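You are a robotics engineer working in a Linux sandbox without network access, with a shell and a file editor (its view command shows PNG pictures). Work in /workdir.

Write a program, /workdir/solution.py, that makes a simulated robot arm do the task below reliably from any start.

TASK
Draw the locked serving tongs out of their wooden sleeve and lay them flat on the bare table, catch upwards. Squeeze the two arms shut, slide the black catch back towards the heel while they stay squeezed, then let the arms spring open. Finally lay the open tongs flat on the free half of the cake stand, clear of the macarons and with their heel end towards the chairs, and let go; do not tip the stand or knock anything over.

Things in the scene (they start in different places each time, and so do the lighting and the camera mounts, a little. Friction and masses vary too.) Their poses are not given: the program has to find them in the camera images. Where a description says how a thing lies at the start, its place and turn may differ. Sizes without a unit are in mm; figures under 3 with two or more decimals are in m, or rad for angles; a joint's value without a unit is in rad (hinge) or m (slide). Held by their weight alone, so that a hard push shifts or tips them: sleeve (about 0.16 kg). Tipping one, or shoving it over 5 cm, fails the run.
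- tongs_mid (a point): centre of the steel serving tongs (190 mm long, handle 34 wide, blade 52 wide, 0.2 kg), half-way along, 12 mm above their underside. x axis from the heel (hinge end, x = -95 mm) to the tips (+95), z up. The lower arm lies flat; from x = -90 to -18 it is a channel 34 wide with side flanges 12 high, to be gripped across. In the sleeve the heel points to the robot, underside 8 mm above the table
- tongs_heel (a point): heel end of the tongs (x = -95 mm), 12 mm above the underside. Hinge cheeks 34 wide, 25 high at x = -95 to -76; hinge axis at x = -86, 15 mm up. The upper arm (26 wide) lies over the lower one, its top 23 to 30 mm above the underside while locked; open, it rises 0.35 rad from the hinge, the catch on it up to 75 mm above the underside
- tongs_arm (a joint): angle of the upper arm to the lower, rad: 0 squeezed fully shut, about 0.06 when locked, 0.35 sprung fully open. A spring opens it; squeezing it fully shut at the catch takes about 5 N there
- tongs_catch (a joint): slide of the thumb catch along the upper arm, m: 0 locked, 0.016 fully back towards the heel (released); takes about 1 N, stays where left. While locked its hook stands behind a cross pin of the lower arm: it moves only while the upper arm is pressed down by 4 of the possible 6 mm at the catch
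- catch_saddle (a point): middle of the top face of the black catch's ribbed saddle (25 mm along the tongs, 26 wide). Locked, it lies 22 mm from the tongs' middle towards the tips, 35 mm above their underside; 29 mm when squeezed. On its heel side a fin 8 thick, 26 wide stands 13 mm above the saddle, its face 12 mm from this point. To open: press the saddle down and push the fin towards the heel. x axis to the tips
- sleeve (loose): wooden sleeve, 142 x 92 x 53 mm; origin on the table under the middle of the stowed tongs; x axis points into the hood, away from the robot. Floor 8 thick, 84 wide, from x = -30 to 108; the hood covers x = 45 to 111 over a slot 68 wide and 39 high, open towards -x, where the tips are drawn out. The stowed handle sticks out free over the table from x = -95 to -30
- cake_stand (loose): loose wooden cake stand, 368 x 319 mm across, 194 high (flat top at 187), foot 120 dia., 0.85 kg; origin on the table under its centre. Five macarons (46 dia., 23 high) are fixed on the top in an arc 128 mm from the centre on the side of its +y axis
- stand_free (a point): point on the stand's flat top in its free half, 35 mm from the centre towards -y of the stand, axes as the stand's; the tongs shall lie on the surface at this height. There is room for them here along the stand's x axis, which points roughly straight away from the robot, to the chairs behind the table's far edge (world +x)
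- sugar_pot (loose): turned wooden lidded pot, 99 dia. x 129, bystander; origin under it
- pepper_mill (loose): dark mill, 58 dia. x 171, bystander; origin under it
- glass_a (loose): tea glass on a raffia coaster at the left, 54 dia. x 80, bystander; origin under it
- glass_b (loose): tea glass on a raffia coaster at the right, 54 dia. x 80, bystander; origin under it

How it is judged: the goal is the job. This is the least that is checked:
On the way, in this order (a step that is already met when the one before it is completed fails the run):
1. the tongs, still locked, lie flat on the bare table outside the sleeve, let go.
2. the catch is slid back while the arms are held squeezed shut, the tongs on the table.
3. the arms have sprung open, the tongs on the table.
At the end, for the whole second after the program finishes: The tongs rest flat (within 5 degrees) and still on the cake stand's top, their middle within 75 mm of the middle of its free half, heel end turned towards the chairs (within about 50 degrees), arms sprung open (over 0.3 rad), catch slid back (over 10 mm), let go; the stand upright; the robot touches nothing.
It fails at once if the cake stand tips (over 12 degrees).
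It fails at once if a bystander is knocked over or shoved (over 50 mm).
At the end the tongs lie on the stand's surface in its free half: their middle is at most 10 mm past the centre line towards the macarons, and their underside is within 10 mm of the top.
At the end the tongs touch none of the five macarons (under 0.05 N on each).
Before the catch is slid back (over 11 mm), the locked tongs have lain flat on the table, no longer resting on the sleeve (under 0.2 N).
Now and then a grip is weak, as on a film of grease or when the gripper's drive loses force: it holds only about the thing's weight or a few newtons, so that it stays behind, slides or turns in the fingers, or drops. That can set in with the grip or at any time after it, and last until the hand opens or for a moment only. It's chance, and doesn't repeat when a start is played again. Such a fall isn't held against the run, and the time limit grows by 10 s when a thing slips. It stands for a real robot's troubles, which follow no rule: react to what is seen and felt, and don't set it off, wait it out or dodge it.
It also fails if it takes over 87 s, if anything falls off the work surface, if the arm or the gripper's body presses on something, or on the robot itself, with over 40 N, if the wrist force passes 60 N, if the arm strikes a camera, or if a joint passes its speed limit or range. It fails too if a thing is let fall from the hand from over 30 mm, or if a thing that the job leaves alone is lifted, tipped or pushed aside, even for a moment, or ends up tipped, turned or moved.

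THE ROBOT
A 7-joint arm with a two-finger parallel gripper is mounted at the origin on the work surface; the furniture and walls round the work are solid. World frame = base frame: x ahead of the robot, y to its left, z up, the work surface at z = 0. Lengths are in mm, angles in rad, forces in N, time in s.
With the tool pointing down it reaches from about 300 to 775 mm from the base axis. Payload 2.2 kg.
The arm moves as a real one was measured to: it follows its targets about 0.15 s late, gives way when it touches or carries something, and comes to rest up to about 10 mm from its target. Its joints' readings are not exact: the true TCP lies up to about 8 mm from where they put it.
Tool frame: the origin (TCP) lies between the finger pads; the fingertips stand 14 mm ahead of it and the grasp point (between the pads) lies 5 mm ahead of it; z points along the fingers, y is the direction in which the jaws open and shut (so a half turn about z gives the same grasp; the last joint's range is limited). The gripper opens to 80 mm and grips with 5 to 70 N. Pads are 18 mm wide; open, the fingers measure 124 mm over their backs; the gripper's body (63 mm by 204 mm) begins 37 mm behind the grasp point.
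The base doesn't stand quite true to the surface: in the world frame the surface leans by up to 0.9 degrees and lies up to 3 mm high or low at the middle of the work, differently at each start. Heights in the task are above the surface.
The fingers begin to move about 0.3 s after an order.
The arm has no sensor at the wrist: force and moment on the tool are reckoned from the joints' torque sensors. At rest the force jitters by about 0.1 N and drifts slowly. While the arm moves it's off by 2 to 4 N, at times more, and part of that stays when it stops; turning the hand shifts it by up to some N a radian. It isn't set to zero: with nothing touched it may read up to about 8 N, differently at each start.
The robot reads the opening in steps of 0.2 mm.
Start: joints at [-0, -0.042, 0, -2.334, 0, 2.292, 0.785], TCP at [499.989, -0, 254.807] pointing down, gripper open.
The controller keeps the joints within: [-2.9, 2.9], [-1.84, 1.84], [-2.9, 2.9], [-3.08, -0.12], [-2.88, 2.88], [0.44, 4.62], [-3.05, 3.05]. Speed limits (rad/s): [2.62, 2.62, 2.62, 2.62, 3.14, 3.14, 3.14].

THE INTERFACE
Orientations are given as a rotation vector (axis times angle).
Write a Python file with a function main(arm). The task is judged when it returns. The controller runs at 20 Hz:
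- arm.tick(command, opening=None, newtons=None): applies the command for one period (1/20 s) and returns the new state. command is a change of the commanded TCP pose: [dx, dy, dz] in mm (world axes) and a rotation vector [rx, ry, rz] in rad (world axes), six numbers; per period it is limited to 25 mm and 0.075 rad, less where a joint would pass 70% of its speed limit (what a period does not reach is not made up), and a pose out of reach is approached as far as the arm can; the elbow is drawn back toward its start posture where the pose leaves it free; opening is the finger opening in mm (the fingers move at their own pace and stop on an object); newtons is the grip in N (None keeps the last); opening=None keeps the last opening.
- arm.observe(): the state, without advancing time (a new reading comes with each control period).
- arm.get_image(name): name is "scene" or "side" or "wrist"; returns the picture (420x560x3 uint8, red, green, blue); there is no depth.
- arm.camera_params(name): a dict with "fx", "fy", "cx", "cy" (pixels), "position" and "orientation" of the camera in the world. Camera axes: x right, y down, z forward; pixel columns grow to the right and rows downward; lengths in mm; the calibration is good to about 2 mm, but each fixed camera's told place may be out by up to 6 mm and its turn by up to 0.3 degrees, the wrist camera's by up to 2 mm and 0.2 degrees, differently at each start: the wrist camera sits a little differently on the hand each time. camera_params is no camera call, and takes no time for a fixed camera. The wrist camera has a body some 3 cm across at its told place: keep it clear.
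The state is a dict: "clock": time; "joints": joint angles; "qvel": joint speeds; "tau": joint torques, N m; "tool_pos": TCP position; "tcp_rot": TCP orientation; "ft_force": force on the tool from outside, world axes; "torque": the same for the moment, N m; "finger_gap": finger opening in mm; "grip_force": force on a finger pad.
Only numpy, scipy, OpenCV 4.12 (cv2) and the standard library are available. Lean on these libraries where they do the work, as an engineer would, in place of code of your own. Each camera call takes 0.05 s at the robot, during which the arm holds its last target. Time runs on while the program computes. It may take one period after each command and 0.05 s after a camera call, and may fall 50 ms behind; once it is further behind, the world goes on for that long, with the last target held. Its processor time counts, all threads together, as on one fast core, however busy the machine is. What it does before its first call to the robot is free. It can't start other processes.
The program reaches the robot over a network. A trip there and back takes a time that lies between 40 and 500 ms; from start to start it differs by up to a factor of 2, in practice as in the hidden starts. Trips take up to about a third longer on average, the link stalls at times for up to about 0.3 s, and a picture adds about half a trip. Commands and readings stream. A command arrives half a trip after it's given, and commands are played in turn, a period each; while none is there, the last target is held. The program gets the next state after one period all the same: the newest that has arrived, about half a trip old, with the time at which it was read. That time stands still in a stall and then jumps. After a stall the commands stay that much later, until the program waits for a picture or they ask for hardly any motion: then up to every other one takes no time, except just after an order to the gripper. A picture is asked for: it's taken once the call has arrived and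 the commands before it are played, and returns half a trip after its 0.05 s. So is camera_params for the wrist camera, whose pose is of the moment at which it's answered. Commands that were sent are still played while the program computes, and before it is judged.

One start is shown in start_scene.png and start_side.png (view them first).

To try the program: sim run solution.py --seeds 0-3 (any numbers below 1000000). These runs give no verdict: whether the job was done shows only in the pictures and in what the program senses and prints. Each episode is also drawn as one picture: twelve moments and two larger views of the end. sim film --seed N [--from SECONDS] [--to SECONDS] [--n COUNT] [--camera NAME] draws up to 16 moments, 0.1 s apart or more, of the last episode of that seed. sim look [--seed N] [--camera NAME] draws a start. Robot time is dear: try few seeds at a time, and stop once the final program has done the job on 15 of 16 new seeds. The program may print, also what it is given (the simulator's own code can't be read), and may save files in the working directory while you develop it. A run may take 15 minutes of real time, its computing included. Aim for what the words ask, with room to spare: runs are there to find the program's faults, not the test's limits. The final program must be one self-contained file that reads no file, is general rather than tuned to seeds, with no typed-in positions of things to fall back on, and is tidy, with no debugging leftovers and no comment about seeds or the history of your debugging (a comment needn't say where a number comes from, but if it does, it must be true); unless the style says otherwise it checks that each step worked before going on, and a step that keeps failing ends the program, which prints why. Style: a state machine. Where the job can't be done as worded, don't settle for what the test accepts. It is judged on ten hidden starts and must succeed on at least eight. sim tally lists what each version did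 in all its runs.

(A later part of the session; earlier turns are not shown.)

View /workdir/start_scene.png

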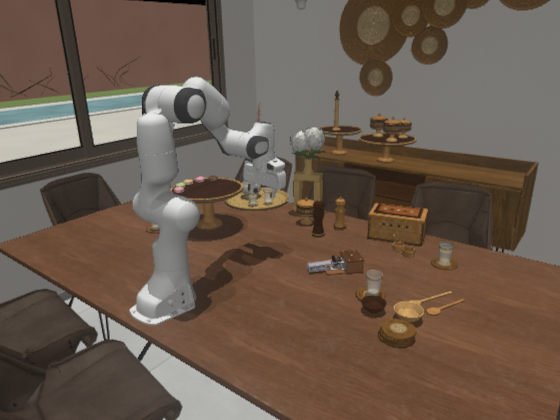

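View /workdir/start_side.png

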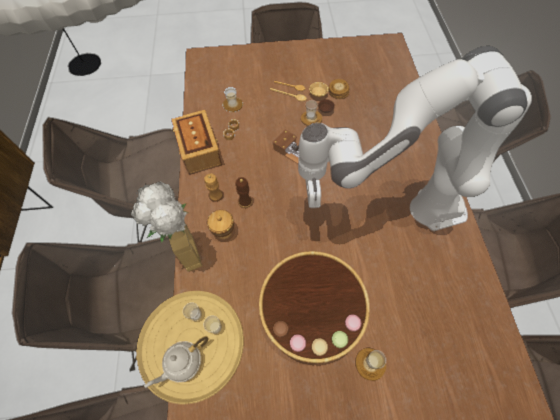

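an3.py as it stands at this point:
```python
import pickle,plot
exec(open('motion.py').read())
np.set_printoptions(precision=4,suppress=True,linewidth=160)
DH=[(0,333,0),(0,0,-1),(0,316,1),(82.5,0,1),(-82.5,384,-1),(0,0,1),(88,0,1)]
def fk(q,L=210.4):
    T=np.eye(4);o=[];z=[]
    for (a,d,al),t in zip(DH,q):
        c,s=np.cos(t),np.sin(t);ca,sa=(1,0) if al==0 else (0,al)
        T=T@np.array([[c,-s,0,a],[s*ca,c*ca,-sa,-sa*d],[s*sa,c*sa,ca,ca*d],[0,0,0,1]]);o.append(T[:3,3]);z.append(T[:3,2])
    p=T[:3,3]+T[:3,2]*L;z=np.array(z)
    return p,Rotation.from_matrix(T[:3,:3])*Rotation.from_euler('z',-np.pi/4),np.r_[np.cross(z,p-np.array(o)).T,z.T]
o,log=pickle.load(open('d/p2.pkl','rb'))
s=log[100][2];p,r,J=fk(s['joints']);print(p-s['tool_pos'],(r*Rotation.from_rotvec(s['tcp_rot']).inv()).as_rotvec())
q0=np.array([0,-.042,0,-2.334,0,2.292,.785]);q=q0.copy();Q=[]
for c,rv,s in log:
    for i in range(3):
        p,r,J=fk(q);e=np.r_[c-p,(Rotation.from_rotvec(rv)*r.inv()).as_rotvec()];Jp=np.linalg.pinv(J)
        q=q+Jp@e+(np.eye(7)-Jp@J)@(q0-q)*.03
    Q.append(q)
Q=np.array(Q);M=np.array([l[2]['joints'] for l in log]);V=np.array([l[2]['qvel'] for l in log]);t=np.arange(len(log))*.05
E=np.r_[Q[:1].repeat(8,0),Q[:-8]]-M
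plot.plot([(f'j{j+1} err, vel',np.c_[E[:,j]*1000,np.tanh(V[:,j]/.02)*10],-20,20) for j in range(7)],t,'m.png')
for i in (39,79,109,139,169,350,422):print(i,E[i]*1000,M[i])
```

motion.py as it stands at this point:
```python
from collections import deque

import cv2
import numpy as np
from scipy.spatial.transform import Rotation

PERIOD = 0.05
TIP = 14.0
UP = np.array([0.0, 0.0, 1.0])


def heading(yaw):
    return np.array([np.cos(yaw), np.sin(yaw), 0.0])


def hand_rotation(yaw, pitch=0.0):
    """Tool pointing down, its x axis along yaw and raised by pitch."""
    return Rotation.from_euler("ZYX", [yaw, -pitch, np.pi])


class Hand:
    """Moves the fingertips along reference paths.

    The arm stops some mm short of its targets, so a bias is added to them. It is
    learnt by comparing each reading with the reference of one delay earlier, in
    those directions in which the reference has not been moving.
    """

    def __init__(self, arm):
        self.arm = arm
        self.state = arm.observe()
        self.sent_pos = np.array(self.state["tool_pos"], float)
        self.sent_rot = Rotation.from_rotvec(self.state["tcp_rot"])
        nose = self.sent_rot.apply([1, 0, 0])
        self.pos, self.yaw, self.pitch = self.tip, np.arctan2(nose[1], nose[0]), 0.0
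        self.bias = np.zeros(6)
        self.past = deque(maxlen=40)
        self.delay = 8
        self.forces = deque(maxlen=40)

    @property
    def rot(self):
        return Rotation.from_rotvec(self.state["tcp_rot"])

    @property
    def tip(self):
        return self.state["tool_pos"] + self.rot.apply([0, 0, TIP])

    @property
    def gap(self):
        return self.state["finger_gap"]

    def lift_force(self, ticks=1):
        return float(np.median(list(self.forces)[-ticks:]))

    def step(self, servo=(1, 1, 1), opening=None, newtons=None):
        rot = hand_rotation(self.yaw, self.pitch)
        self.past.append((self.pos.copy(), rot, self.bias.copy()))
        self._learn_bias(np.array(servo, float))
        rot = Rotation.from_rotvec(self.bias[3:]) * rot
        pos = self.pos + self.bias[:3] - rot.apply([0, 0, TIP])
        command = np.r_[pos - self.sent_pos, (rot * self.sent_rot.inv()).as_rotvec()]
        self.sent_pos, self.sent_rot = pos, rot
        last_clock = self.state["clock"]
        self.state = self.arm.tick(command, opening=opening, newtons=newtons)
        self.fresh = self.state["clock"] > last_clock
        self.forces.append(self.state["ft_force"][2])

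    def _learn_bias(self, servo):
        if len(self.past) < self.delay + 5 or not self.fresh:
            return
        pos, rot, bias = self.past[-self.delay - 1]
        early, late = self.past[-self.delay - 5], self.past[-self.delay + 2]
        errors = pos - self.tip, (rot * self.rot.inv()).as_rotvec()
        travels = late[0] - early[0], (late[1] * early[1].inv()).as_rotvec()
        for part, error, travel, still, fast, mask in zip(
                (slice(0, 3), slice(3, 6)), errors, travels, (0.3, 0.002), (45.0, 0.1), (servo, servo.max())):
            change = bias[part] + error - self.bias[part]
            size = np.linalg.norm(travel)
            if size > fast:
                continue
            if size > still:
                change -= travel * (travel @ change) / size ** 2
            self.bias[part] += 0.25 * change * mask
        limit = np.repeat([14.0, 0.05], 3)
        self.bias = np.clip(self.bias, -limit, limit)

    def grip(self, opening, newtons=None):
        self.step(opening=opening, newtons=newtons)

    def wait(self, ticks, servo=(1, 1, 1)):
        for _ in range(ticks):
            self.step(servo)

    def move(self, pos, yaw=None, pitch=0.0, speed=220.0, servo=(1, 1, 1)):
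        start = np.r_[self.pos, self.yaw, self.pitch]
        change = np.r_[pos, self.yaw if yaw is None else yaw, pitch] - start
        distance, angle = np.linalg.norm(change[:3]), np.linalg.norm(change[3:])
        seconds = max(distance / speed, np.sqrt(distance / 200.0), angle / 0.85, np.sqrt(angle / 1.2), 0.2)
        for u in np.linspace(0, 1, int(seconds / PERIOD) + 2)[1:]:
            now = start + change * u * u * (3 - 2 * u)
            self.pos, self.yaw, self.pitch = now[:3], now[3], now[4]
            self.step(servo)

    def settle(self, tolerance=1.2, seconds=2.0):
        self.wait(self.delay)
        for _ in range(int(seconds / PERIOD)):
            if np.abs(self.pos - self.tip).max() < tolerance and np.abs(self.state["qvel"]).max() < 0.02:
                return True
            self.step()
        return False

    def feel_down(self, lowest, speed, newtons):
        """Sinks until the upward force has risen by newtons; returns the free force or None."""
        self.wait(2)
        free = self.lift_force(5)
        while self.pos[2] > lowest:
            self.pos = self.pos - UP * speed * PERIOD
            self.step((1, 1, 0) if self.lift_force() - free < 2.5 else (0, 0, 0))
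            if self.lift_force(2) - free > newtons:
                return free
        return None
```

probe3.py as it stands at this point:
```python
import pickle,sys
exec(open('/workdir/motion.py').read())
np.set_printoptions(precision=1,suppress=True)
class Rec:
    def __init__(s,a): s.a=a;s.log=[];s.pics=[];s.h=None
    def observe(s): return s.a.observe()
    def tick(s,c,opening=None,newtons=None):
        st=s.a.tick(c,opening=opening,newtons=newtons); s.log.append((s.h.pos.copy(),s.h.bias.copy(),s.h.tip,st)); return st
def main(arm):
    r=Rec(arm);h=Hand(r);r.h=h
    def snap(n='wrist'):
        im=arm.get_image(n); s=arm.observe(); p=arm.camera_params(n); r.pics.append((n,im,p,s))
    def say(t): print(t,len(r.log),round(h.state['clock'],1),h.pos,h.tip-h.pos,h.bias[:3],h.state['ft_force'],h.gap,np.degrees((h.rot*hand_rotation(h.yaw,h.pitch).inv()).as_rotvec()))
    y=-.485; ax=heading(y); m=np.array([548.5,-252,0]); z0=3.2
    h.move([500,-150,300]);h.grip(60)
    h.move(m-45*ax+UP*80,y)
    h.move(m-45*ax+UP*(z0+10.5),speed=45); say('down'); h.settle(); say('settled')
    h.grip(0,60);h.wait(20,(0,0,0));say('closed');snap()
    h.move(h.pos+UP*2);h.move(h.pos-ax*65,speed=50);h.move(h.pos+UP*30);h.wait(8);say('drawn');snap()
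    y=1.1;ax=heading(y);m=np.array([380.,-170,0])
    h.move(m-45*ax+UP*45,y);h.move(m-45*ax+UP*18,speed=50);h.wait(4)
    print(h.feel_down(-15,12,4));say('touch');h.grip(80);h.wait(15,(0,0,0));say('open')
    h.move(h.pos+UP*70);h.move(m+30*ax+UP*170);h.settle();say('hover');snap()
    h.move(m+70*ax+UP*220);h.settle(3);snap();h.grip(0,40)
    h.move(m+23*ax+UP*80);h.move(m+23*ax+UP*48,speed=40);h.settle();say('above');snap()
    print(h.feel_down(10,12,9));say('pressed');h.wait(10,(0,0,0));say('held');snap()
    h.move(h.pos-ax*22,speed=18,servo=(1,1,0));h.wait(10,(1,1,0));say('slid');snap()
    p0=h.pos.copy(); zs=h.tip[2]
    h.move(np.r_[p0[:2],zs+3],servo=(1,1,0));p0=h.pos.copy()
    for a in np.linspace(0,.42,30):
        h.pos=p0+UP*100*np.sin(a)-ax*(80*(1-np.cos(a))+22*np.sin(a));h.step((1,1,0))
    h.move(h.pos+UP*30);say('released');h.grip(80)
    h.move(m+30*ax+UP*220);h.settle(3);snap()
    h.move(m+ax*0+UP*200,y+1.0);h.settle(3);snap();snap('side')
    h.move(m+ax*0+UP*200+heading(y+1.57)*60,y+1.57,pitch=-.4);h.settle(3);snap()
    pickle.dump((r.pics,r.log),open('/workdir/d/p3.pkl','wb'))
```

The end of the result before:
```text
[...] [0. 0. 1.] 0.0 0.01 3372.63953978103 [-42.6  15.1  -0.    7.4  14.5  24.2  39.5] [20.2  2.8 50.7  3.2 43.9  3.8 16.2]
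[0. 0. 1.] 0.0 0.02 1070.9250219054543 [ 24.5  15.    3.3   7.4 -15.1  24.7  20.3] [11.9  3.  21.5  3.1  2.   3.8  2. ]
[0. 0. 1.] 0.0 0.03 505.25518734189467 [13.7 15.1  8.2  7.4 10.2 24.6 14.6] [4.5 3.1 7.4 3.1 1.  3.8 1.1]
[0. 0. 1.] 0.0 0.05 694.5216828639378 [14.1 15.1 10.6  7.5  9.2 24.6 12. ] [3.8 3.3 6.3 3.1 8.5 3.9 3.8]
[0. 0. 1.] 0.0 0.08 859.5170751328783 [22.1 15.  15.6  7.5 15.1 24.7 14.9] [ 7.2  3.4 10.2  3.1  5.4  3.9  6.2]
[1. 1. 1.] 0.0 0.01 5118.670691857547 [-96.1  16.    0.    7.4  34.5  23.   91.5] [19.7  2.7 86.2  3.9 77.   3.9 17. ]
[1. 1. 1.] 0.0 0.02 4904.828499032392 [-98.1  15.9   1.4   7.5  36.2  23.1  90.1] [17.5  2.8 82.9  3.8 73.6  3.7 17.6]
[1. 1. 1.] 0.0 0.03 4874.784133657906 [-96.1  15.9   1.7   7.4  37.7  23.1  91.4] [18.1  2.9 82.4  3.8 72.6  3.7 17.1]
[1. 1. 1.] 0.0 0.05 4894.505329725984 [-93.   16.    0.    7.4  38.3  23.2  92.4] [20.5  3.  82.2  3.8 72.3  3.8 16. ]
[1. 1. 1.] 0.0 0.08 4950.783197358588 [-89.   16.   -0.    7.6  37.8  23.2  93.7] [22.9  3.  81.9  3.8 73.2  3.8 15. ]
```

```bash
cd /workdir; cat > an5.py <<'E'
exec(open('an4.py').read().split('for w in')[0])
for g in (.033,.036,.04):
  Q=ik(g,np.eye(7)[2]);Q=np.r_[Q[:1].repeat(8,0),Q[:-8]]
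  r=least_squares(lambda c:(play(Q+c[7:]*1e-3,c[:7]*1e-3)-M)[idx].ravel()*1e3,np.r_[np.ones(7)*8,np.zeros(7)],loss='soft_l1');print(g,r.cost,r.x.round(1),np.abs(r.fun.reshape(-1,7)).mean(0).round(1))
Q=ik(.036,np.eye(7)[2]);Q=np.r_[Q[:1].repeat(8,0),Q[:-8]]
plot.plot([(f'j{j+1} err, vel',np.c_[(Q-M)[:,j]*1000,np.tanh(V[:,j]/.02)*10],-30,30) for j in range(7)],t,'m.png')
E
python3 an5.py
```

View /workdir/m.png

```text
0.033 378.63410151096946 [11.2 13.8  4.1  8.3 19.3 17.7 15.1 -1.6 -1.5  4.9 -2.6 -5.1 -6.5 -1.7] [2.7 3.1 5.8 1.5 0.4 4.  1.1]
0.036 357.25337561669437 [13.2 13.8  6.9  8.3 21.3 19.1 16.1  0.8 -1.6  1.8 -2.6 -4.1 -5.2 -3.6] [2.1 3.1 5.5 1.5 0.4 4.  1.1]
0.04 340.2030073796784 [15.8 13.7 11.2  8.3 23.2 19.1 17.7  3.6 -1.6 -2.3 -2.6 -3.3 -5.1 -6.1] [1.5 3.1 5.3 1.5 0.2 4.  1.2]
```

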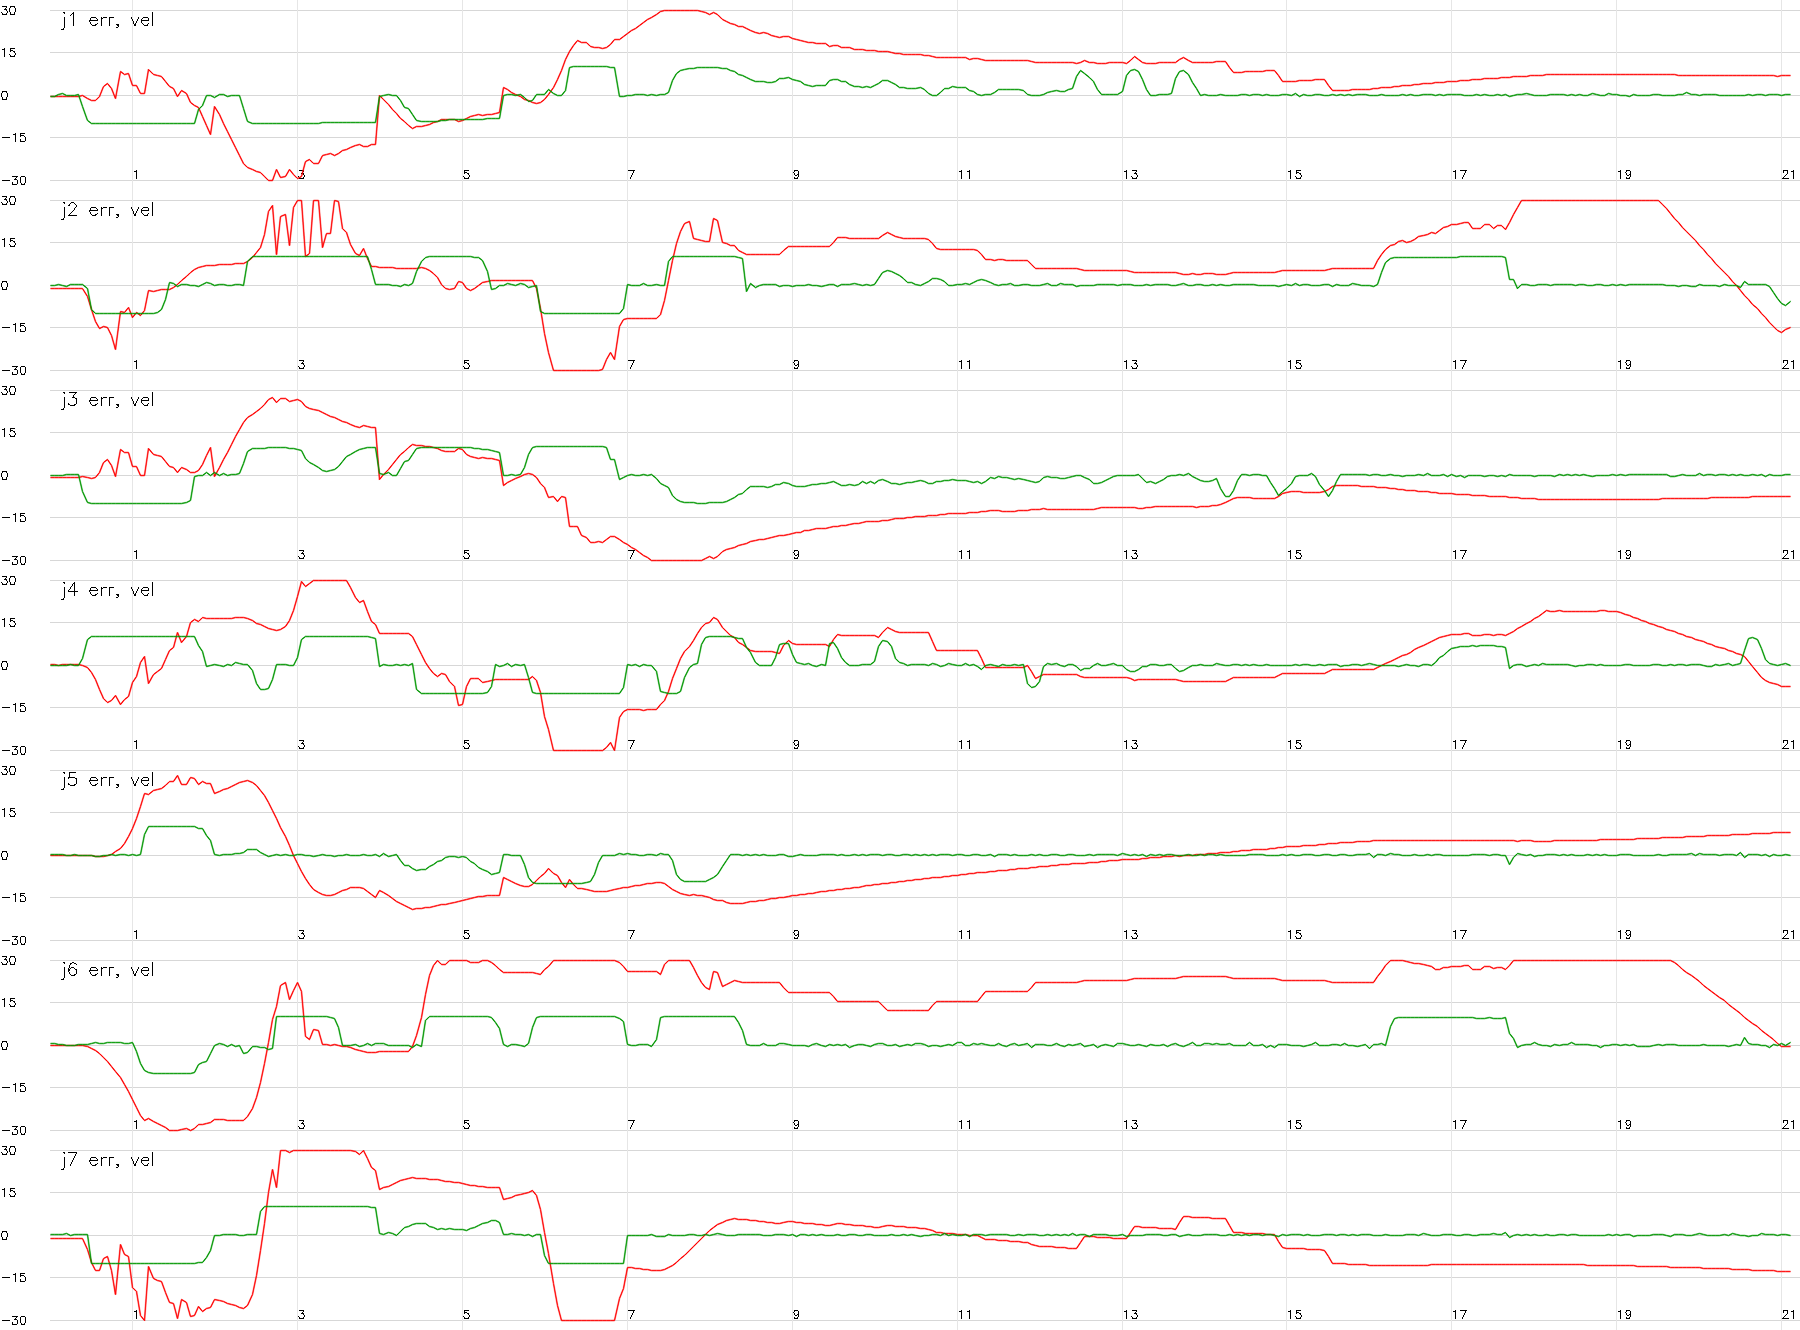

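```bash
cd /workdir; cat > an6.py <<'E'
exec(open('an4.py').read().split('for w in')[0])
Q=ik(.036,np.eye(7)[2]);Q=np.r_[Q[:1].repeat(8,0),Q[:-8]]
off=np.array([499.989,0,254.807])-log[0][2]['tool_pos']
T=[]
for i,(q,m) in enumerate(zip(Q,M)):
    p,r,J=fk(m,205.6);c,rv,_=log[max(i-8,0)];e=np.r_[(c+off-p)/1000,(Rotation.from_rotvec(rv)*r.inv()).as_rotvec()];J[:3]/=1000
    T.append(np.array([40,30,50,25,35,25,10])*(q-m)+J.T@(np.array([750,750,750,15,15,15])*e))
T=np.array(T)
plot.plot([(f'j{j+1} torque, vel',np.c_[T[:,j],np.tanh(V[:,j]/.02)],-3,3) for j in range(7)],t,'m.png')
E
python3 an6.py
```

View /workdir/m.png

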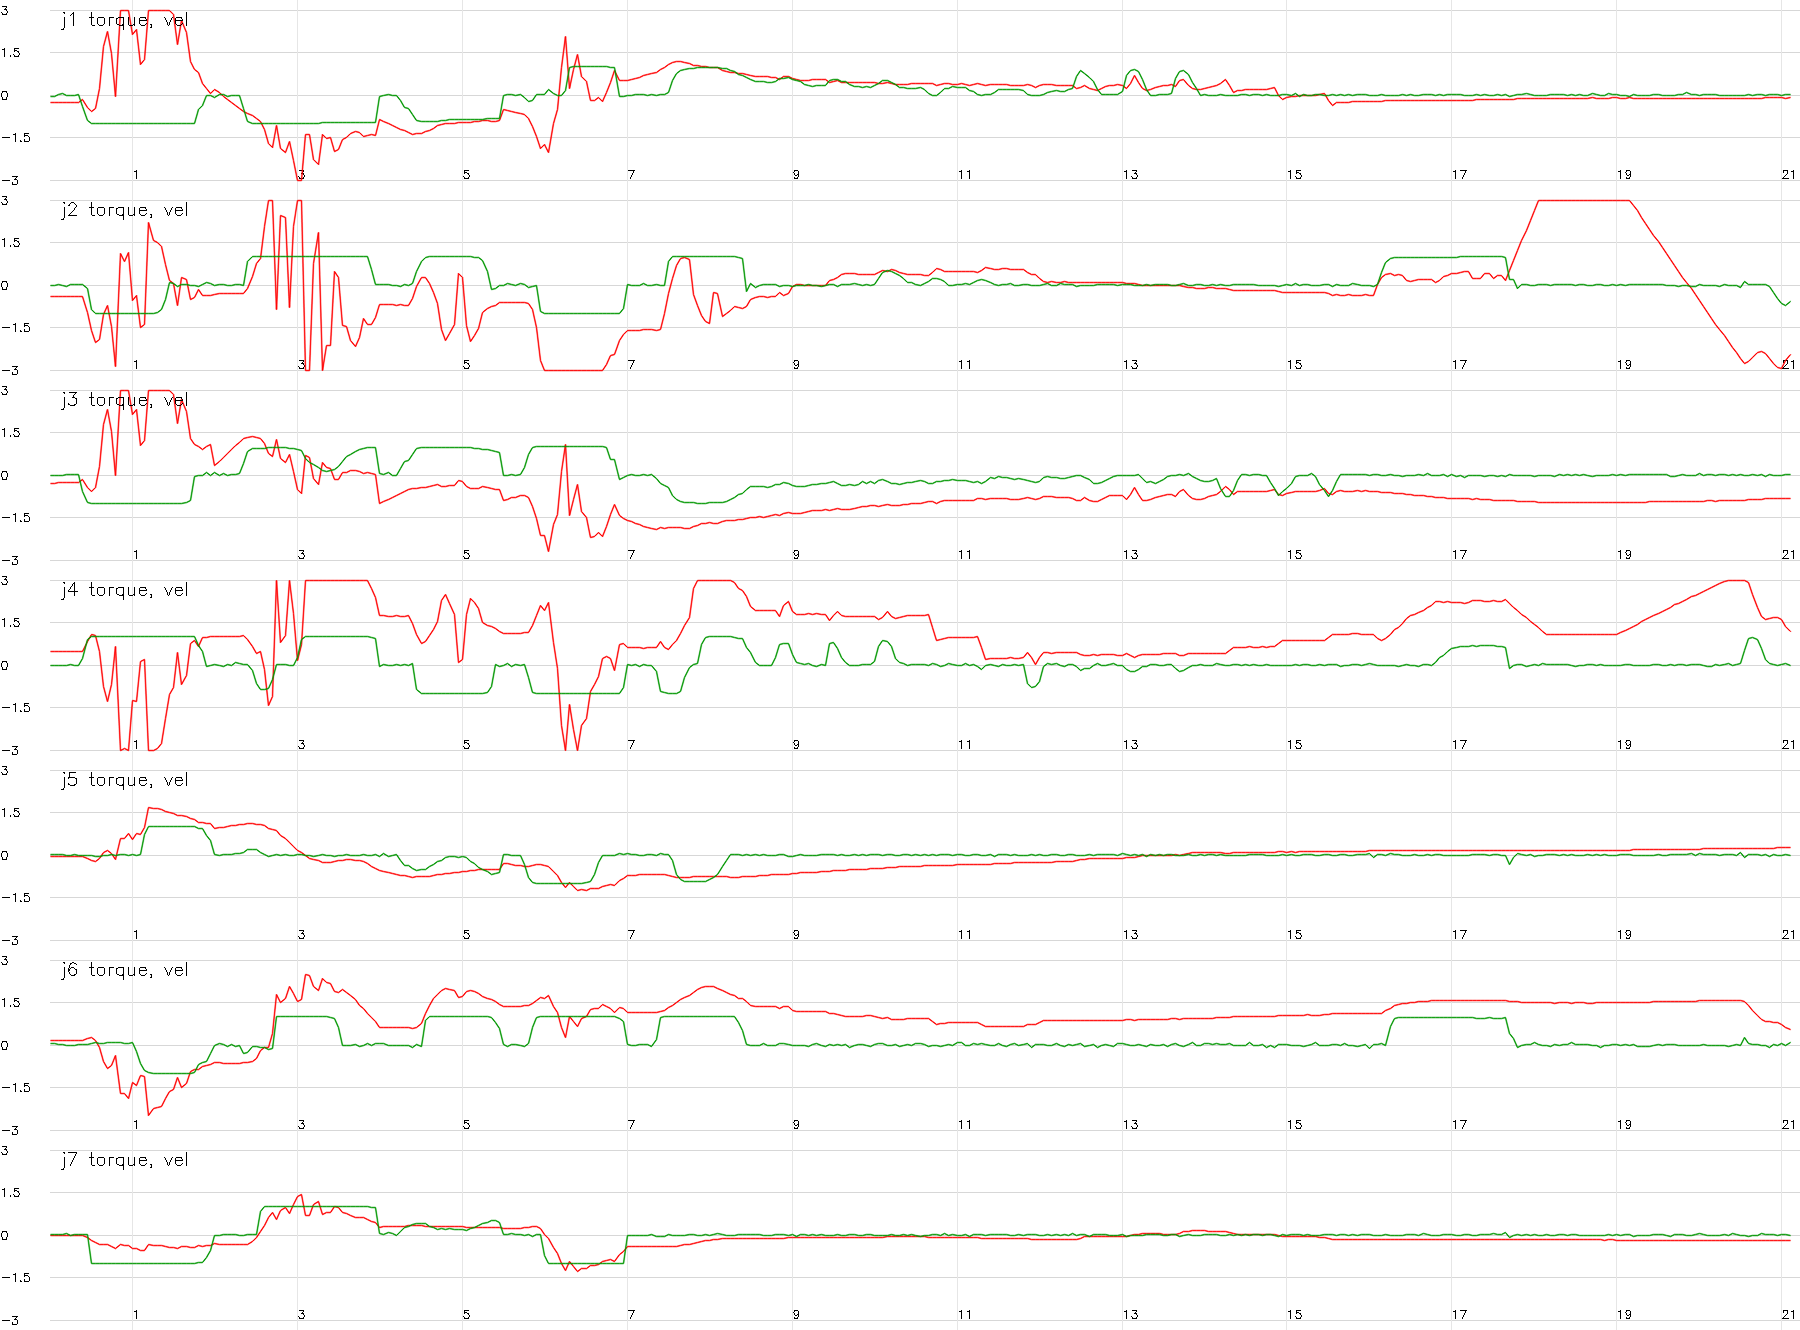

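```bash
cd /workdir; python3 - <<'E'
s=open('motion.py').read()
s=s.replace('class Hand:','''LINKS = ((0, 333, 0), (0, 0, -1), (0, 316, 1), (82.5, 0, 1), (-82.5, 384, -1), (0, 0, 1), (88, 0, 1))
JOINT_STIFFNESS = np.diag([40.0, 30, 50, 25, 35, 25, 10])
TOOL_STIFFNESS = np.diag([750e-6] * 3 + [15.0] * 3)
FRICTION = np.array([.5,1.,.6,.9,.8,1.,.35])


def jacobian(joints, point):
    frame, columns = np.eye(4), []
    for (a, d, twist), angle in zip(LINKS, joints):
        c, s, flat = np.cos(angle), np.sin(angle), 1 - abs(twist)
        frame = frame @ [[c, -s, 0, a], [s * flat, c * flat, -twist, -twist * d],
                         [s * twist, c * twist, flat, flat * d], [0, 0, 0, 1]]
        columns.append((frame[:3, 2], point - frame[:3, 3]))
    axes, levers = np.array(columns).transpose(1, 0, 2)
    return np.hstack([np.cross(axes, levers), axes]).T


class Hand:''')
s=s.replace('''        self.past.append((self.pos.copy(), rot, self.bias.copy()))
''','''        lead = self._friction_lead(rot)
        self.past.append((self.pos.copy(), rot, self.bias.copy()))
''').replace('''self.bias[3:]) * rot
        pos = self.pos + self.bias[:3] -''','''self.bias[3:] + lead[3:]) * rot
        pos = self.pos + self.bias[:3] + lead[:3] -''').replace('''    def _learn_bias''','''    def _friction_lead(self, rot):
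        jac = jacobian(self.state["joints"], self.tip)
        if self.past:
            pos, last_rot, _ = self.past[-1]
            change = np.r_[self.pos - pos, (rot * last_rot.inv()).as_rotvec()]
            self.sense = np.clip(self.sense + np.linalg.pinv(jac) @ change / 0.001, -1, 1)
        stiffness = JOINT_STIFFNESS + jac.T @ TOOL_STIFFNESS @ jac
        self.G=jac@np.linalg.inv(stiffness); self.J=jac
        self.lead=jac @ np.linalg.solve(stiffness, FRICTION * self.sense)*self.scale
        return self.lead

    def _learn_bias''').replace("        self.delay = 8\n","        self.delay = 8\n        self.sense = np.zeros(7);self.scale=1\n")
open('motion.py','w').write(s)
E
cat > probe4.py <<'E'
import pickle,sys,time
exec(open('/workdir/motion.py').read())
np.set_printoptions(precision=1,suppress=True)
def main(arm):
    h=Hand(arm);rec=[];off=(0,0,0);pics=[]
    def snap(n='wrist'):
        im=arm.get_image(n); s=arm.observe(); p=arm.camera_params(n); pics.append((n,im,p,s))
    snap('side')
    h.move([520,-200,410],0,.3,servo=off);h.wait(8,off);snap();snap('side')
    for p,y in (([390,-190,130],1.1),([560,-230,130],0),([640,130,290],3.1)):
        h.move(h.pos*[1,1,0]+UP*max(p[2],h.pos[2]),servo=off,yaw=h.yaw)
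        h.move(p,y,servo=off);ax=heading(y);sd=heading(y+1.57)
        for d in (-UP*25,UP*4,-ax*25,UP*25,-UP*15,ax*15+sd*15):
            h.move(h.pos+d,speed=40,servo=off);h.wait(13,off)
            e=np.r_[h.tip-h.pos,(h.rot*hand_rotation(h.yaw).inv()).as_rotvec()]
            rec.append((e,h.lead,h.G,h.J,h.sense.copy()));print(d,e[:3],e[3:]*1e3,h.lead[:3],h.lead[3:]*1e3)
    pickle.dump((rec,pics),open(f'/workdir/d/p4_{int(time.time())}.pkl','wb'))
E
sim run probe4.py --seeds 3-3
```

```text
seed 3: ran (33.65 s)
  peaks (forces smoothed over 0.04 s; joint_speed as a share of its limit): {'wrist_N': 1.86, 'joint_speed': 0.42}
  printed:
    [ -0.  -0. -25.] [-2.6  2.5 -2.6] [ 0.4 -3.4 -0.1] [ 0.   0.3 -3.5] [ -1.  -20.9   5.7]
    [0. 0. 4.] [ 0.6  2.5 -0.8] [-0.  -6.9  1.1] [-3.4  1.9  3.8] [-3.3 11.3 -5.3]
    [-11.3 -22.3  -0. ] [-1.2 -0.3 -0.9] [-0.2 -6.6 -4.9] [-4.   0.5  3.6] [11.5 -1.7  3.9]
    [ 0.  0. 25.] [1.1 1.9 0.3] [ 1.7 -7.2  0.6] [-3.8  1.5  3.7] [-4.8 11.5 -6.1]
    [ -0.  -0. -15.] [-2.6  2.2 -2.7] [ 0.7 -3.1 -0.6] [-0.1 -0.2 -3.5] [ -1.1 -21.    5.3]
    [-6.6 20.2  0. ] [-0.3  2.2 -2. ] [-0.4 -3.2  1. ] [-1.6  2.6  1.6] [-20.9 -19.4  -3.9]
    [ -0.  -0. -25.] [-3.1  1.1 -2. ] [-3.2 -0.2  2.4] [ 0.3  0.2 -3. ] [  3.1 -22.4  -3.6]
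    [0. 0. 4.] [-0.7  0.8 -1.6] [-3.9 -6.4  2.9] [-3.8  1.9  3.3] [ 8.1  7.6 -4.7]
    [-25.  -0.  -0.] [-1.1 -0.2 -2.3] [ 4.9 -4.8 -8.3] [-2.7 -0.2  1.3] [  1.1 -27.1   4.8]
    [ 0.  0. 25.] [-0.2  0.8  0. ] [-2.4 -5.5  0.5] [-4.   1.5  3.2] [-9.7 14.6 -6.5]
    [ -0.  -0. -15.] [-3.   1.8 -2.7] [-2.4 -1.   0.1] [ 0.1 -0.2 -3. ] [ -7.3 -17.9  -3.9]
    [15. 15.  0.] [ 1.8  2.7 -0.2] [5.7 3.  2.2] [ 2.7  0.3 -1.2] [-3.1 27.3 -5. ]
    [ -0.  -0. -25.] [-1.8 -0.1 -3.4] [-12.4   0.8  -7.5] [ 1.2  0.5 -3.1] [-14.5 -20.6  -8.2]
    [0. 0. 4.] [ 1.5 -0.8 -0.4] [-11.5  -0.4 -14.5] [-1.2 -0.1  2.9] [-7.2 15.4 -3.7]
    [25. -1. -0.] [ 0.9 -1.5 -1.1] [-20.9   1.3   5.5] [ 1.9 -0.2 -0.3] [-18.3  19.   16.5]
    [ 0.  0. 25.] [ 2.3 -0.6 -0.6] [ 5.9  4.6 -1.7] [-1.4 -0.1  2.8] [11.  18.2  9.7]
    [ -0.  -0. -15.] [-1.5 -0.8 -2.9] [ 2.   5.  -0.5] [ 1.2  0.3 -2.8] [  6.9 -15.    7.9]
    [-15.6 -14.4   0. ] [ 0.1 -1.3 -2.4] [ 2.8  2.6 -2.2] [-1.7 -1.4  0.3] [ 20.6 -19.7   7.4]
seed 3 drawn, picture: /workdir/pics/film_4_3.png
1 run
```

```bash
cd /workdir; cat > an7.py <<'E'
import pickle,glob,numpy as np
np.set_printoptions(precision=2,suppress=True,linewidth=160)
rec,pics=pickle.load(open(glob.glob('d/p4*')[0],'rb'))
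W=np.array([1,1,1,150,150,150])[:,None]
A=np.vstack([W*np.c_[G*h,G] for e,l,G,J,h in rec]);b=np.concatenate([W[:,0]*e for e,*_ in rec])
A2=np.vstack([A,np.c_[np.zeros((7,7)),np.eye(7)*.3]]);x=np.linalg.lstsq(A2,np.r_[b,np.zeros(7)],rcond=None)[0];print(np.array([.5,1.,.6,.9,.8,1.,.35])-x[:7],x[7:]);print((b-A@x).reshape(-1,6))
E
python3 an7.py
```

```text
[ 0.09  1.   -0.16  0.25  0.59  1.03  0.29] [ 0.38  0.79  0.05 -0.57  0.07 -0.08  0.04]
[[-1.64  0.57 -0.93 -0.16 -0.01  0.05]
 [ 1.88  1.29  0.86  0.58 -0.76  0.4 ]
 [ 0.65 -0.47  0.74 -0.05 -0.42 -0.41]
 [ 2.52  1.35  2.17  0.79 -0.84  0.45]
 [-1.39  0.92 -1.04 -0.05  0.    0.06]
 [ 0.18 -0.45 -0.28  0.34 -0.31  0.17]
 [-1.73 -0.3  -0.68 -0.8   0.54  0.72]
 [ 0.64 -0.42 -0.2  -0.38 -0.44  0.76]
 [ 0.84 -0.34 -0.95  0.73 -0.29 -0.98]
 [ 1.3   0.12  1.56  0.74 -0.72  0.4 ]
 [-1.48  0.86 -1.3  -0.06  0.15  0.36]
 [ 0.13  1.59  1.43  1.13 -0.17  0.44]
 [-0.4  -0.19 -1.53 -0.67  0.62 -0.76]
 [ 0.33 -1.53  0.8  -1.21 -0.53 -1.88]
 [-0.38 -1.96  0.1  -1.95 -0.09  0.59]
 [ 1.22 -1.65  0.52  0.68  0.11 -0.32]
 [-0.03 -1.13 -1.14  0.48  1.01 -0.1 ]
 [ 1.42 -0.54 -0.6  -0.17  0.54 -0.11]]
```

```bash
cd /workdir; cat >> an7.py <<'E'
from scipy.optimize import least_squares
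def res(x):
    out=[]
    for e,l,G,J,h in rec:
        K=np.diag([40.,30,50,25,35,25,10])+J.T@np.diag([x[14]*1e-3]*3+[x[15]*15]*3)@J
        out.append(W[:,0]*(J@np.linalg.solve(K,x[:7]*h+x[7:14])-(l-e)))
    return np.r_[np.ravel(out),x[7:14]*.3,(x[:7]-.5)*.5]
r=least_squares(res,np.r_[np.ones(7)*.5,np.zeros(7),.75,1]);print(r.x,r.cost,r.fun[:108].reshape(-1,6))
E
python3 an7.py | tail -19
```

```text
 [ 1.42 -0.54 -0.6  -0.17  0.54 -0.11]]
[ 0.17  1.16 -0.18  0.3   0.46  0.96  0.2  -0.6  -0.88  0.05  0.66 -0.11  0.07 -0.01  0.9   0.27] 39.87797789002259 [[-1.41  0.59 -0.63 -0.48 -0.    0.18]
 [ 1.63  1.23  0.56  0.83 -0.72  0.34]
 [ 0.52 -0.37  0.59 -0.26 -0.22 -0.37]
 [ 2.3   1.27  1.87  0.99 -0.85  0.43]
 [-1.16  0.95 -0.74 -0.42  0.06  0.21]
 [ 0.29 -0.62  0.3   0.24 -0.87  0.17]
 [-1.58 -0.41 -0.41 -0.84  0.47  0.37]
 [ 0.44 -0.42 -0.55 -0.23 -0.36  0.46]
 [ 1.03 -0.35 -0.58  0.49 -0.59 -1.  ]
 [ 1.11  0.04  1.18  1.09 -0.76  0.35]
 [-1.34  0.71 -1.02  0.01  0.02  0.17]
 [-0.11  1.58  0.93  1.61  0.3   0.4 ]
 [-0.34 -0.32 -1.19 -0.43  0.67 -0.87]
 [ 0.3  -1.59  0.39 -1.19 -0.4  -2.  ]
 [-0.55 -1.74 -0.35 -2.06  0.41  1.32]
 [ 1.19 -1.48  0.1   0.52  0.19 -0.22]
 [-0.01 -0.99 -0.85  0.43  1.03  0.08]
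 [ 1.54 -0.45 -0.24 -0.14  0.15 -0.07]]
```

```bash
cd /workdir; sed -i 's/^FRICTION = .*/FRICTION = np.array([.25,.9,.1,.4,.55,.95,.28])/' motion.py; cat > an8.py <<'E'
import pickle
exec(open('motion.py').read());exec(open('vision.py').read())
from scipy.optimize import least_squares
from scipy import ndimage
np.set_printoptions(precision=2,suppress=True,linewidth=170)
G=dict(neckz=2.,bladex=43.,bladez=2.,armz0=19.,armz1=23.,armend=38.,forkx=33.,forkw=21.,forkbend=42.,tipx=93.,tipz=6.,sadx=35.,sadz0=24.,finx=2.,finz=42.,finw=13.,cheekr=9.5)
def slab(prof,hw): return np.array([(x,y,z) for x,z in prof for y in(-hw,hw)],float)
def rect(a,b,c,d): return [(a,c),(a,d),(b,c),(b,d)]
def ring(x,z,r,n=10): return [(x+r*np.cos(a),z+r*np.sin(a)) for a in np.linspace(0,2*np.pi,n,endpoint=False)]
def parts(g,angle,slide):
    low=[slab(rect(-90,-18,0,12),17),slab(rect(-18,g['bladex'],0,g['neckz']),17),slab(ring(-86,15,g['cheekr'])+[(-90,0),(-78,0)],17),
      np.array([(x,y,z) for x,y in [(g['bladex'],-26),(g['bladex'],26)]+[(69+26*np.cos(a),26*np.sin(a)) for a in np.linspace(-np.pi/2,np.pi/2,9)] for z in(0,g['bladez'])])]
    up=[slab(rect(-88,g['armend'],g['armz0'],g['armz1']),13),slab(rect(g['forkx'],g['forkbend'],g['armz0'],g['armz1']),g['forkw']),slab([(g['forkbend'],g['armz0']),(g['forkbend'],g['armz1']),(g['tipx'],g['tipz']),(g['tipx'],g['tipz']+3)],g['forkw']),
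      slab(rect(g['finx'],g['sadx'],g['sadz0'],29),13)-[slide,0,0],slab([(g['finx'],25),(g['finx']+8,25)]+ring(g['finx']+4,g['finz']-4,4,8),g['finw'])-[slide,0,0]]
    r=Rotation.from_rotvec([0,-angle,0]);h=np.array([-86,0,15])
    return low+[r.apply(p-h)+h for p in up]
def masks(im):
    f=im.astype(np.float32);rb=f[...,0]-f[...,2];ratio=rb/(f[...,0]+f[...,2]+10)
    core=(ratio<.13).astype(np.uint8);k=np.ones((5,5),np.uint8)
    m=(cv2.erode(core,k)>0)|((cv2.dilate(core,k)>0)&(rb<.5*cv2.dilate(rb,k))&(ratio<.3))|((core>0)&(rb<12))
    v=f[...,1];thr=.55*np.percentile(v[:335][m[:335]],40)
    d=cv2.morphologyEx((m&(v<thr)).astype(np.uint8),cv2.MORPH_OPEN,np.ones((3,3),np.uint8));d=cv2.morphologyEx(d,cv2.MORPH_CLOSE,np.ones((9,9),np.uint8))
    return (m|(d>0)).astype(np.uint8),d
def sdf(m): 
    return np.where(m>0,.5-cv2.distanceTransform(m,cv2.DIST_L2,5),cv2.distanceTransform(1-m,cv2.DIST_L2,5)-.5)
def outline(ps,view,hid):
    cover=np.zeros((420,560),np.uint8);E=[];off=0
    for p in ps:
        px=view.project(p);ix=cv2.convexHull(px.astype(np.float32),returnPoints=False)[:,0]
        cv2.fillConvexPoly(cover,np.round(px[ix]*16).astype(np.int32),1,shift=4)
        for a,b in zip(ix,np.roll(ix,-1)):
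            d=px[b]-px[a];L=np.hypot(*d);n=int(L/4+.5)
            for u in (np.arange(n)+.5)/max(n,1): E.append((a+off,b+off,u,*(px[a]+d*u+np.array([d[1],-d[0]])/L*2)))
        off+=len(p)
    E=np.array(E);q=np.round(E[:,3:]).astype(int);ok=(q>2).all(1)&(q<[557,417]).all(1);E=E[ok];q=q[ok]
    ok=(cover[q[:,1],q[:,0]]==0)&(hid[q[:,1],q[:,0]]==0);return E[ok,0].astype(int),E[ok,1].astype(int),E[ok,2:3]
o3,_=pickle.load(open('d/p3.pkl','rb'))
use=[(2,.06,0,0),(3,.06,0,0),(4,.06,0,0),(7,.35,16,1),(8,.35,16,1),(10,.35,16,1)]
V=[];S=[];H=[]
for i,*_ in use:
    n,im,p,s=o3[i];V.append(View(im,p,p['position'],Rotation.from_rotvec(p['orientation'])));S.append([sdf(m) for m in masks(im)])
    h=np.zeros((420,560),np.uint8);h[332:,:45]=1;h[332:,368:]=1
    if i==4:h[332:]=1
    H.append(h)
keys=list(G);x=np.r_[list(G.values()),380,-170,2,1.13,378,-174,2,1.13,np.zeros(3*len(use))];x0=x.copy();nk=len(keys)
def world(x,k):
    g=dict(zip(keys,x));_,a,sl,sc=use[k];p=x[nk+4*sc:nk+4*sc+4];r=Rotation.from_rotvec([0,0,p[3]])
    return [r.apply(q)+p[:3]+x[nk+8+3*k:nk+11+3*k] for q in parts(g,a,sl)]
for it in range(6):
    O=[(outline(world(x,k),V[k],H[k]),outline(world(x,k)[-2:],V[k],H[k])) for k in range(len(use))]
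    def pts(x,k):
        w=world(x,k);return [V[k].project(P[a]*(1-u)+P[b]*u) for P,(a,b,u) in zip((np.vstack(w),np.vstack(w[-2:])),O[k])]
    def res(x): return np.concatenate([ndimage.map_coordinates(s,p[:,::-1].T,order=1,mode='nearest') for k in range(len(use)) for s,p in zip(S[k],pts(x,k))]+[(x-x0)[:nk]*(.3 if it else 30),x[nk+8:]*1.5])
    r=least_squares(res,x,loss='soft_l1',f_scale=1,max_nfev=20,x_scale='jac');x=r.x;print(r.cost,np.median(abs(r.fun)))
print({k:round(float(v),1) for k,v in zip(keys,x)},x[nk:nk+8],x[nk+8:].reshape(-1,3))
ims=[]
for k in range(len(use)):
    im=cv2.resize(V[k].image[...,::-1],None,fx=2,fy=2)
    for p,c in zip(pts(x,k),((0,0,255),(0,255,0))):
        for q in p: cv2.circle(im,tuple(np.round(q*2+.5).astype(int)),1,c,-1)
    ims.append(im[:,150:850])
cv2.imwrite('m.png',np.vstack([np.hstack(ims[:3]),np.hstack(ims[3:])]))
E
python3 an8.py
```

View /workdir/m.png

```text
1664.5680748146226 0.6602318286895752
674.9277561571082 0.45582954585552216
477.1392128064558 0.44900403916835785
399.5375230370054 0.44658491015434265
417.1601476802973 0.4449061006307602
412.7402537917383 0.4407428205013275
{'neckz': 3.6, 'bladex': 29.3, 'bladez': 3.0, 'armz0': 15.3, 'armz1': 24.2, 'armend': 48.8, 'forkx': 28.2, 'forkw': 20.1, 'forkbend': 32.8, 'tipx': 90.6, 'tipz': 8.5, 'sadx': 34.7, 'sadz0': 24.5, 'finx': 1.2, 'finz': 42.9, 'finw': 12.3, 'cheekr': 10.4} [ 382.08 -173.76    2.28    1.14  378.27 -178.31    1.79    1.14] [[-0.74 -0.75  0.92]
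 [ 0.26 -2.09  0.74]
 [-0.59  1.6  -0.21]
 [-0.73 -3.83  0.76]
 [ 0.18 -3.24  0.19]
 [ 2.48  2.64 -0.03]]
```

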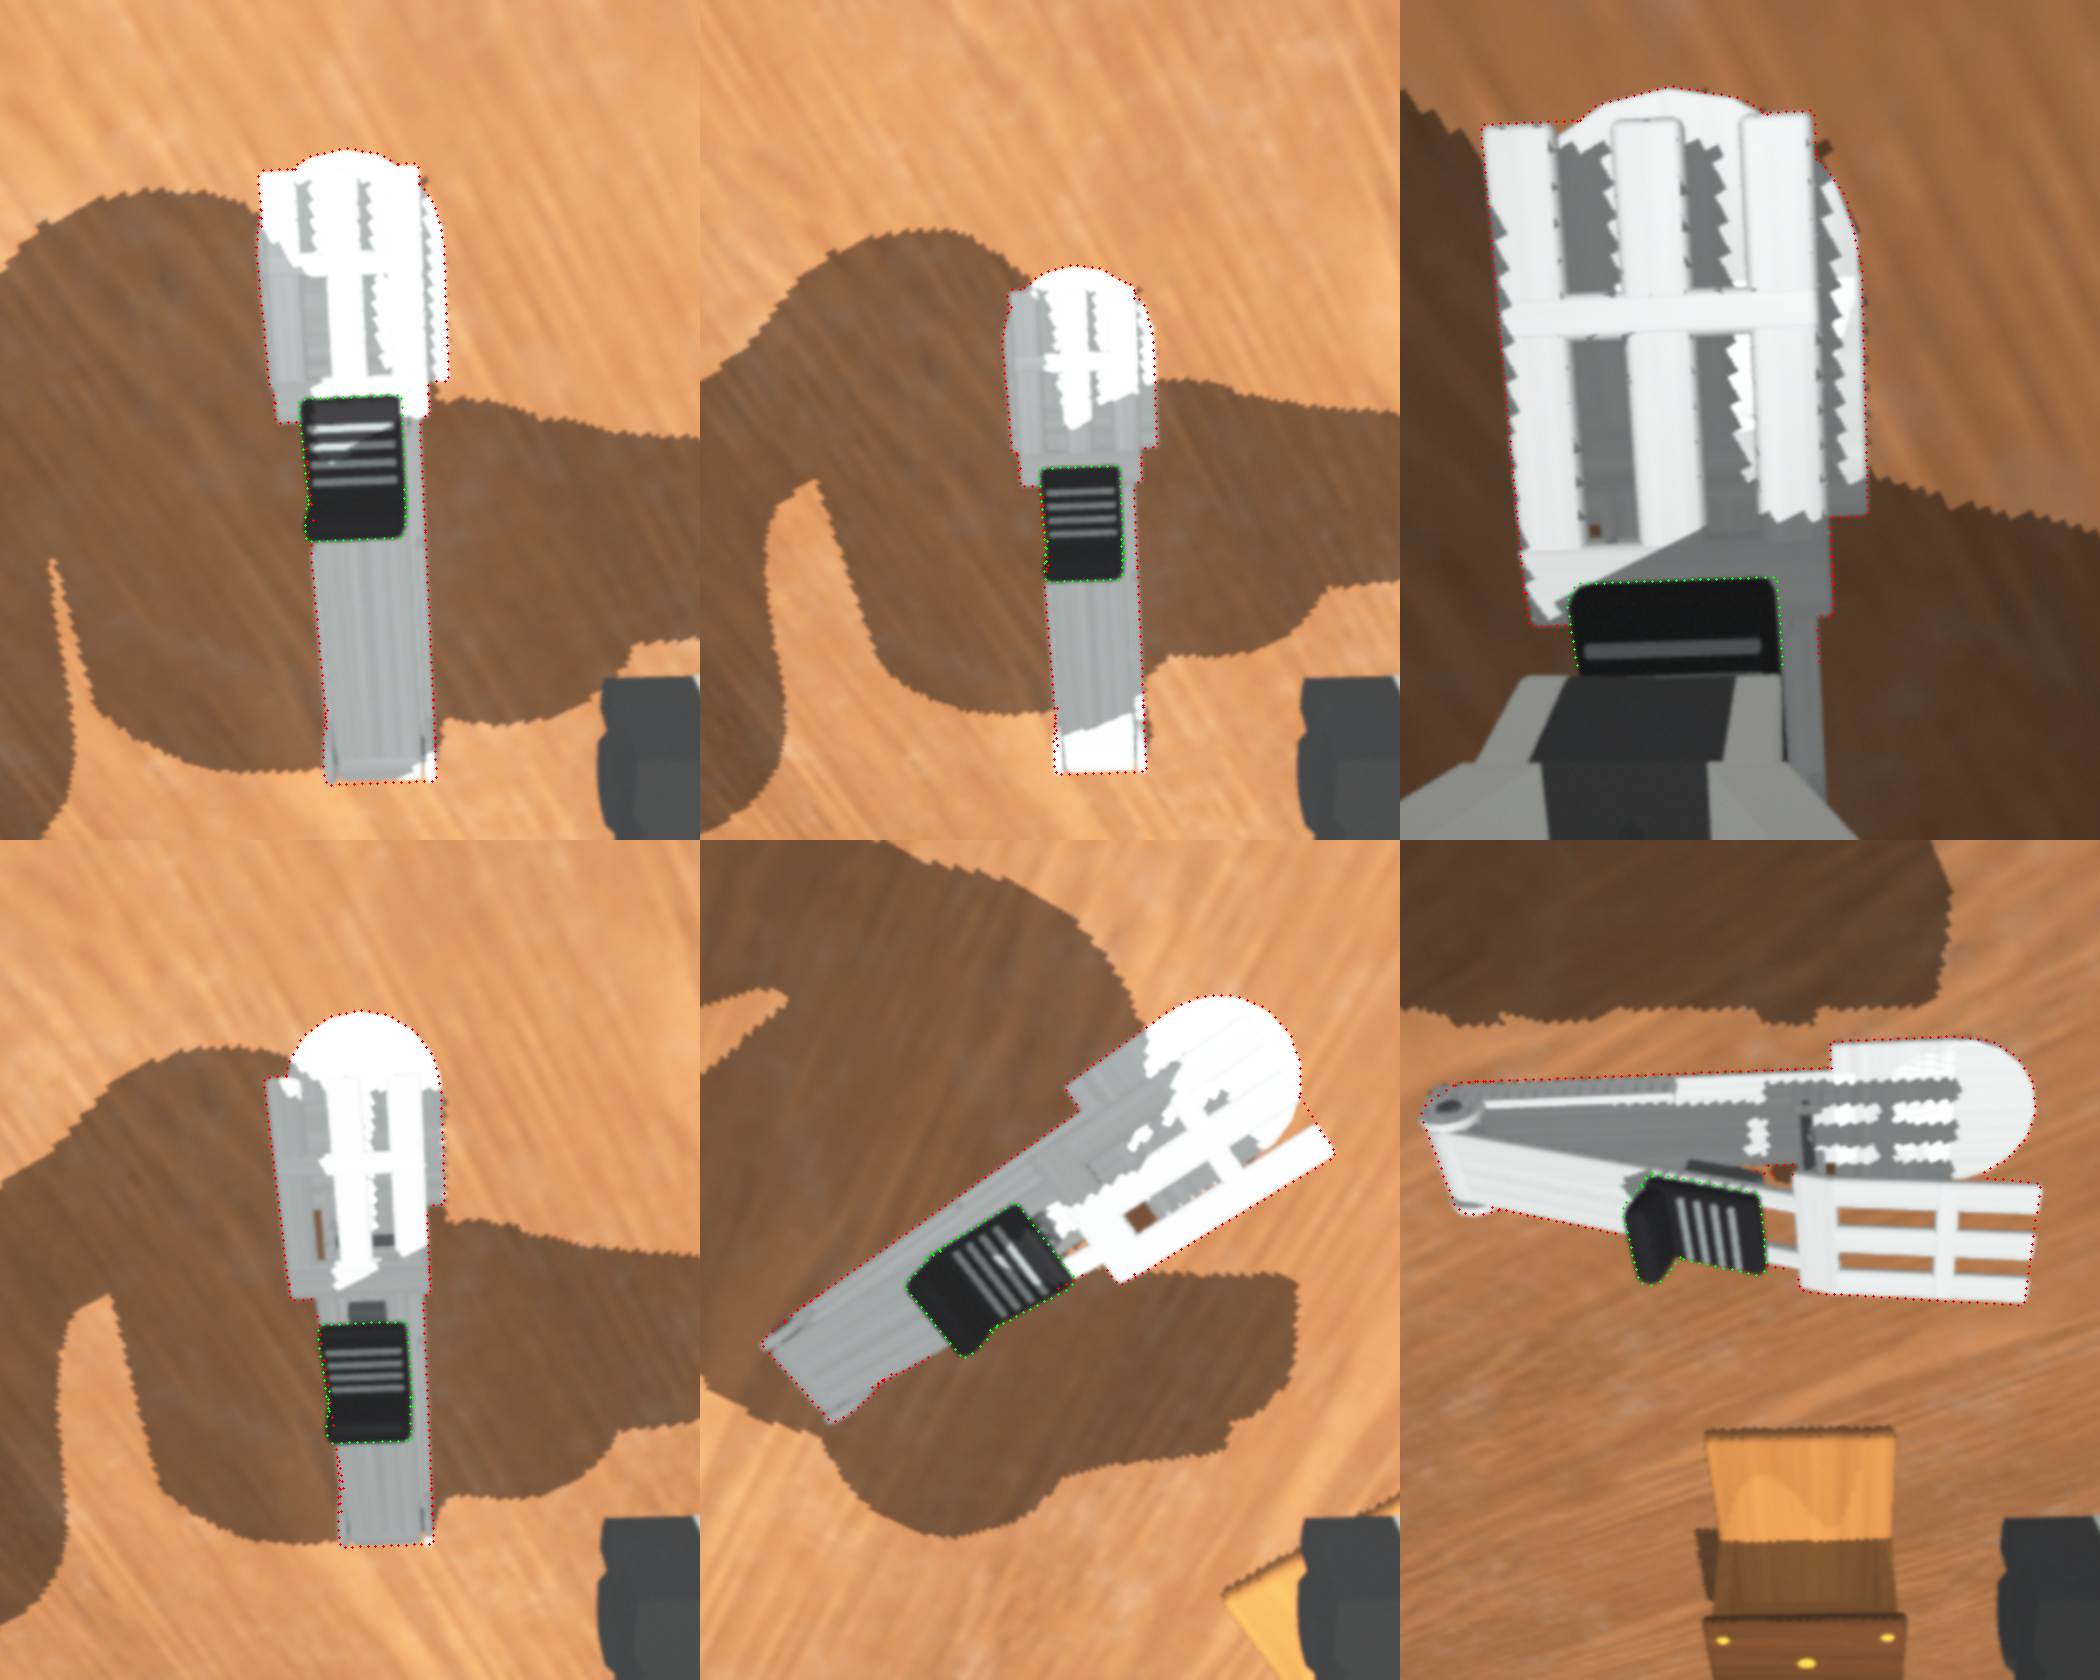

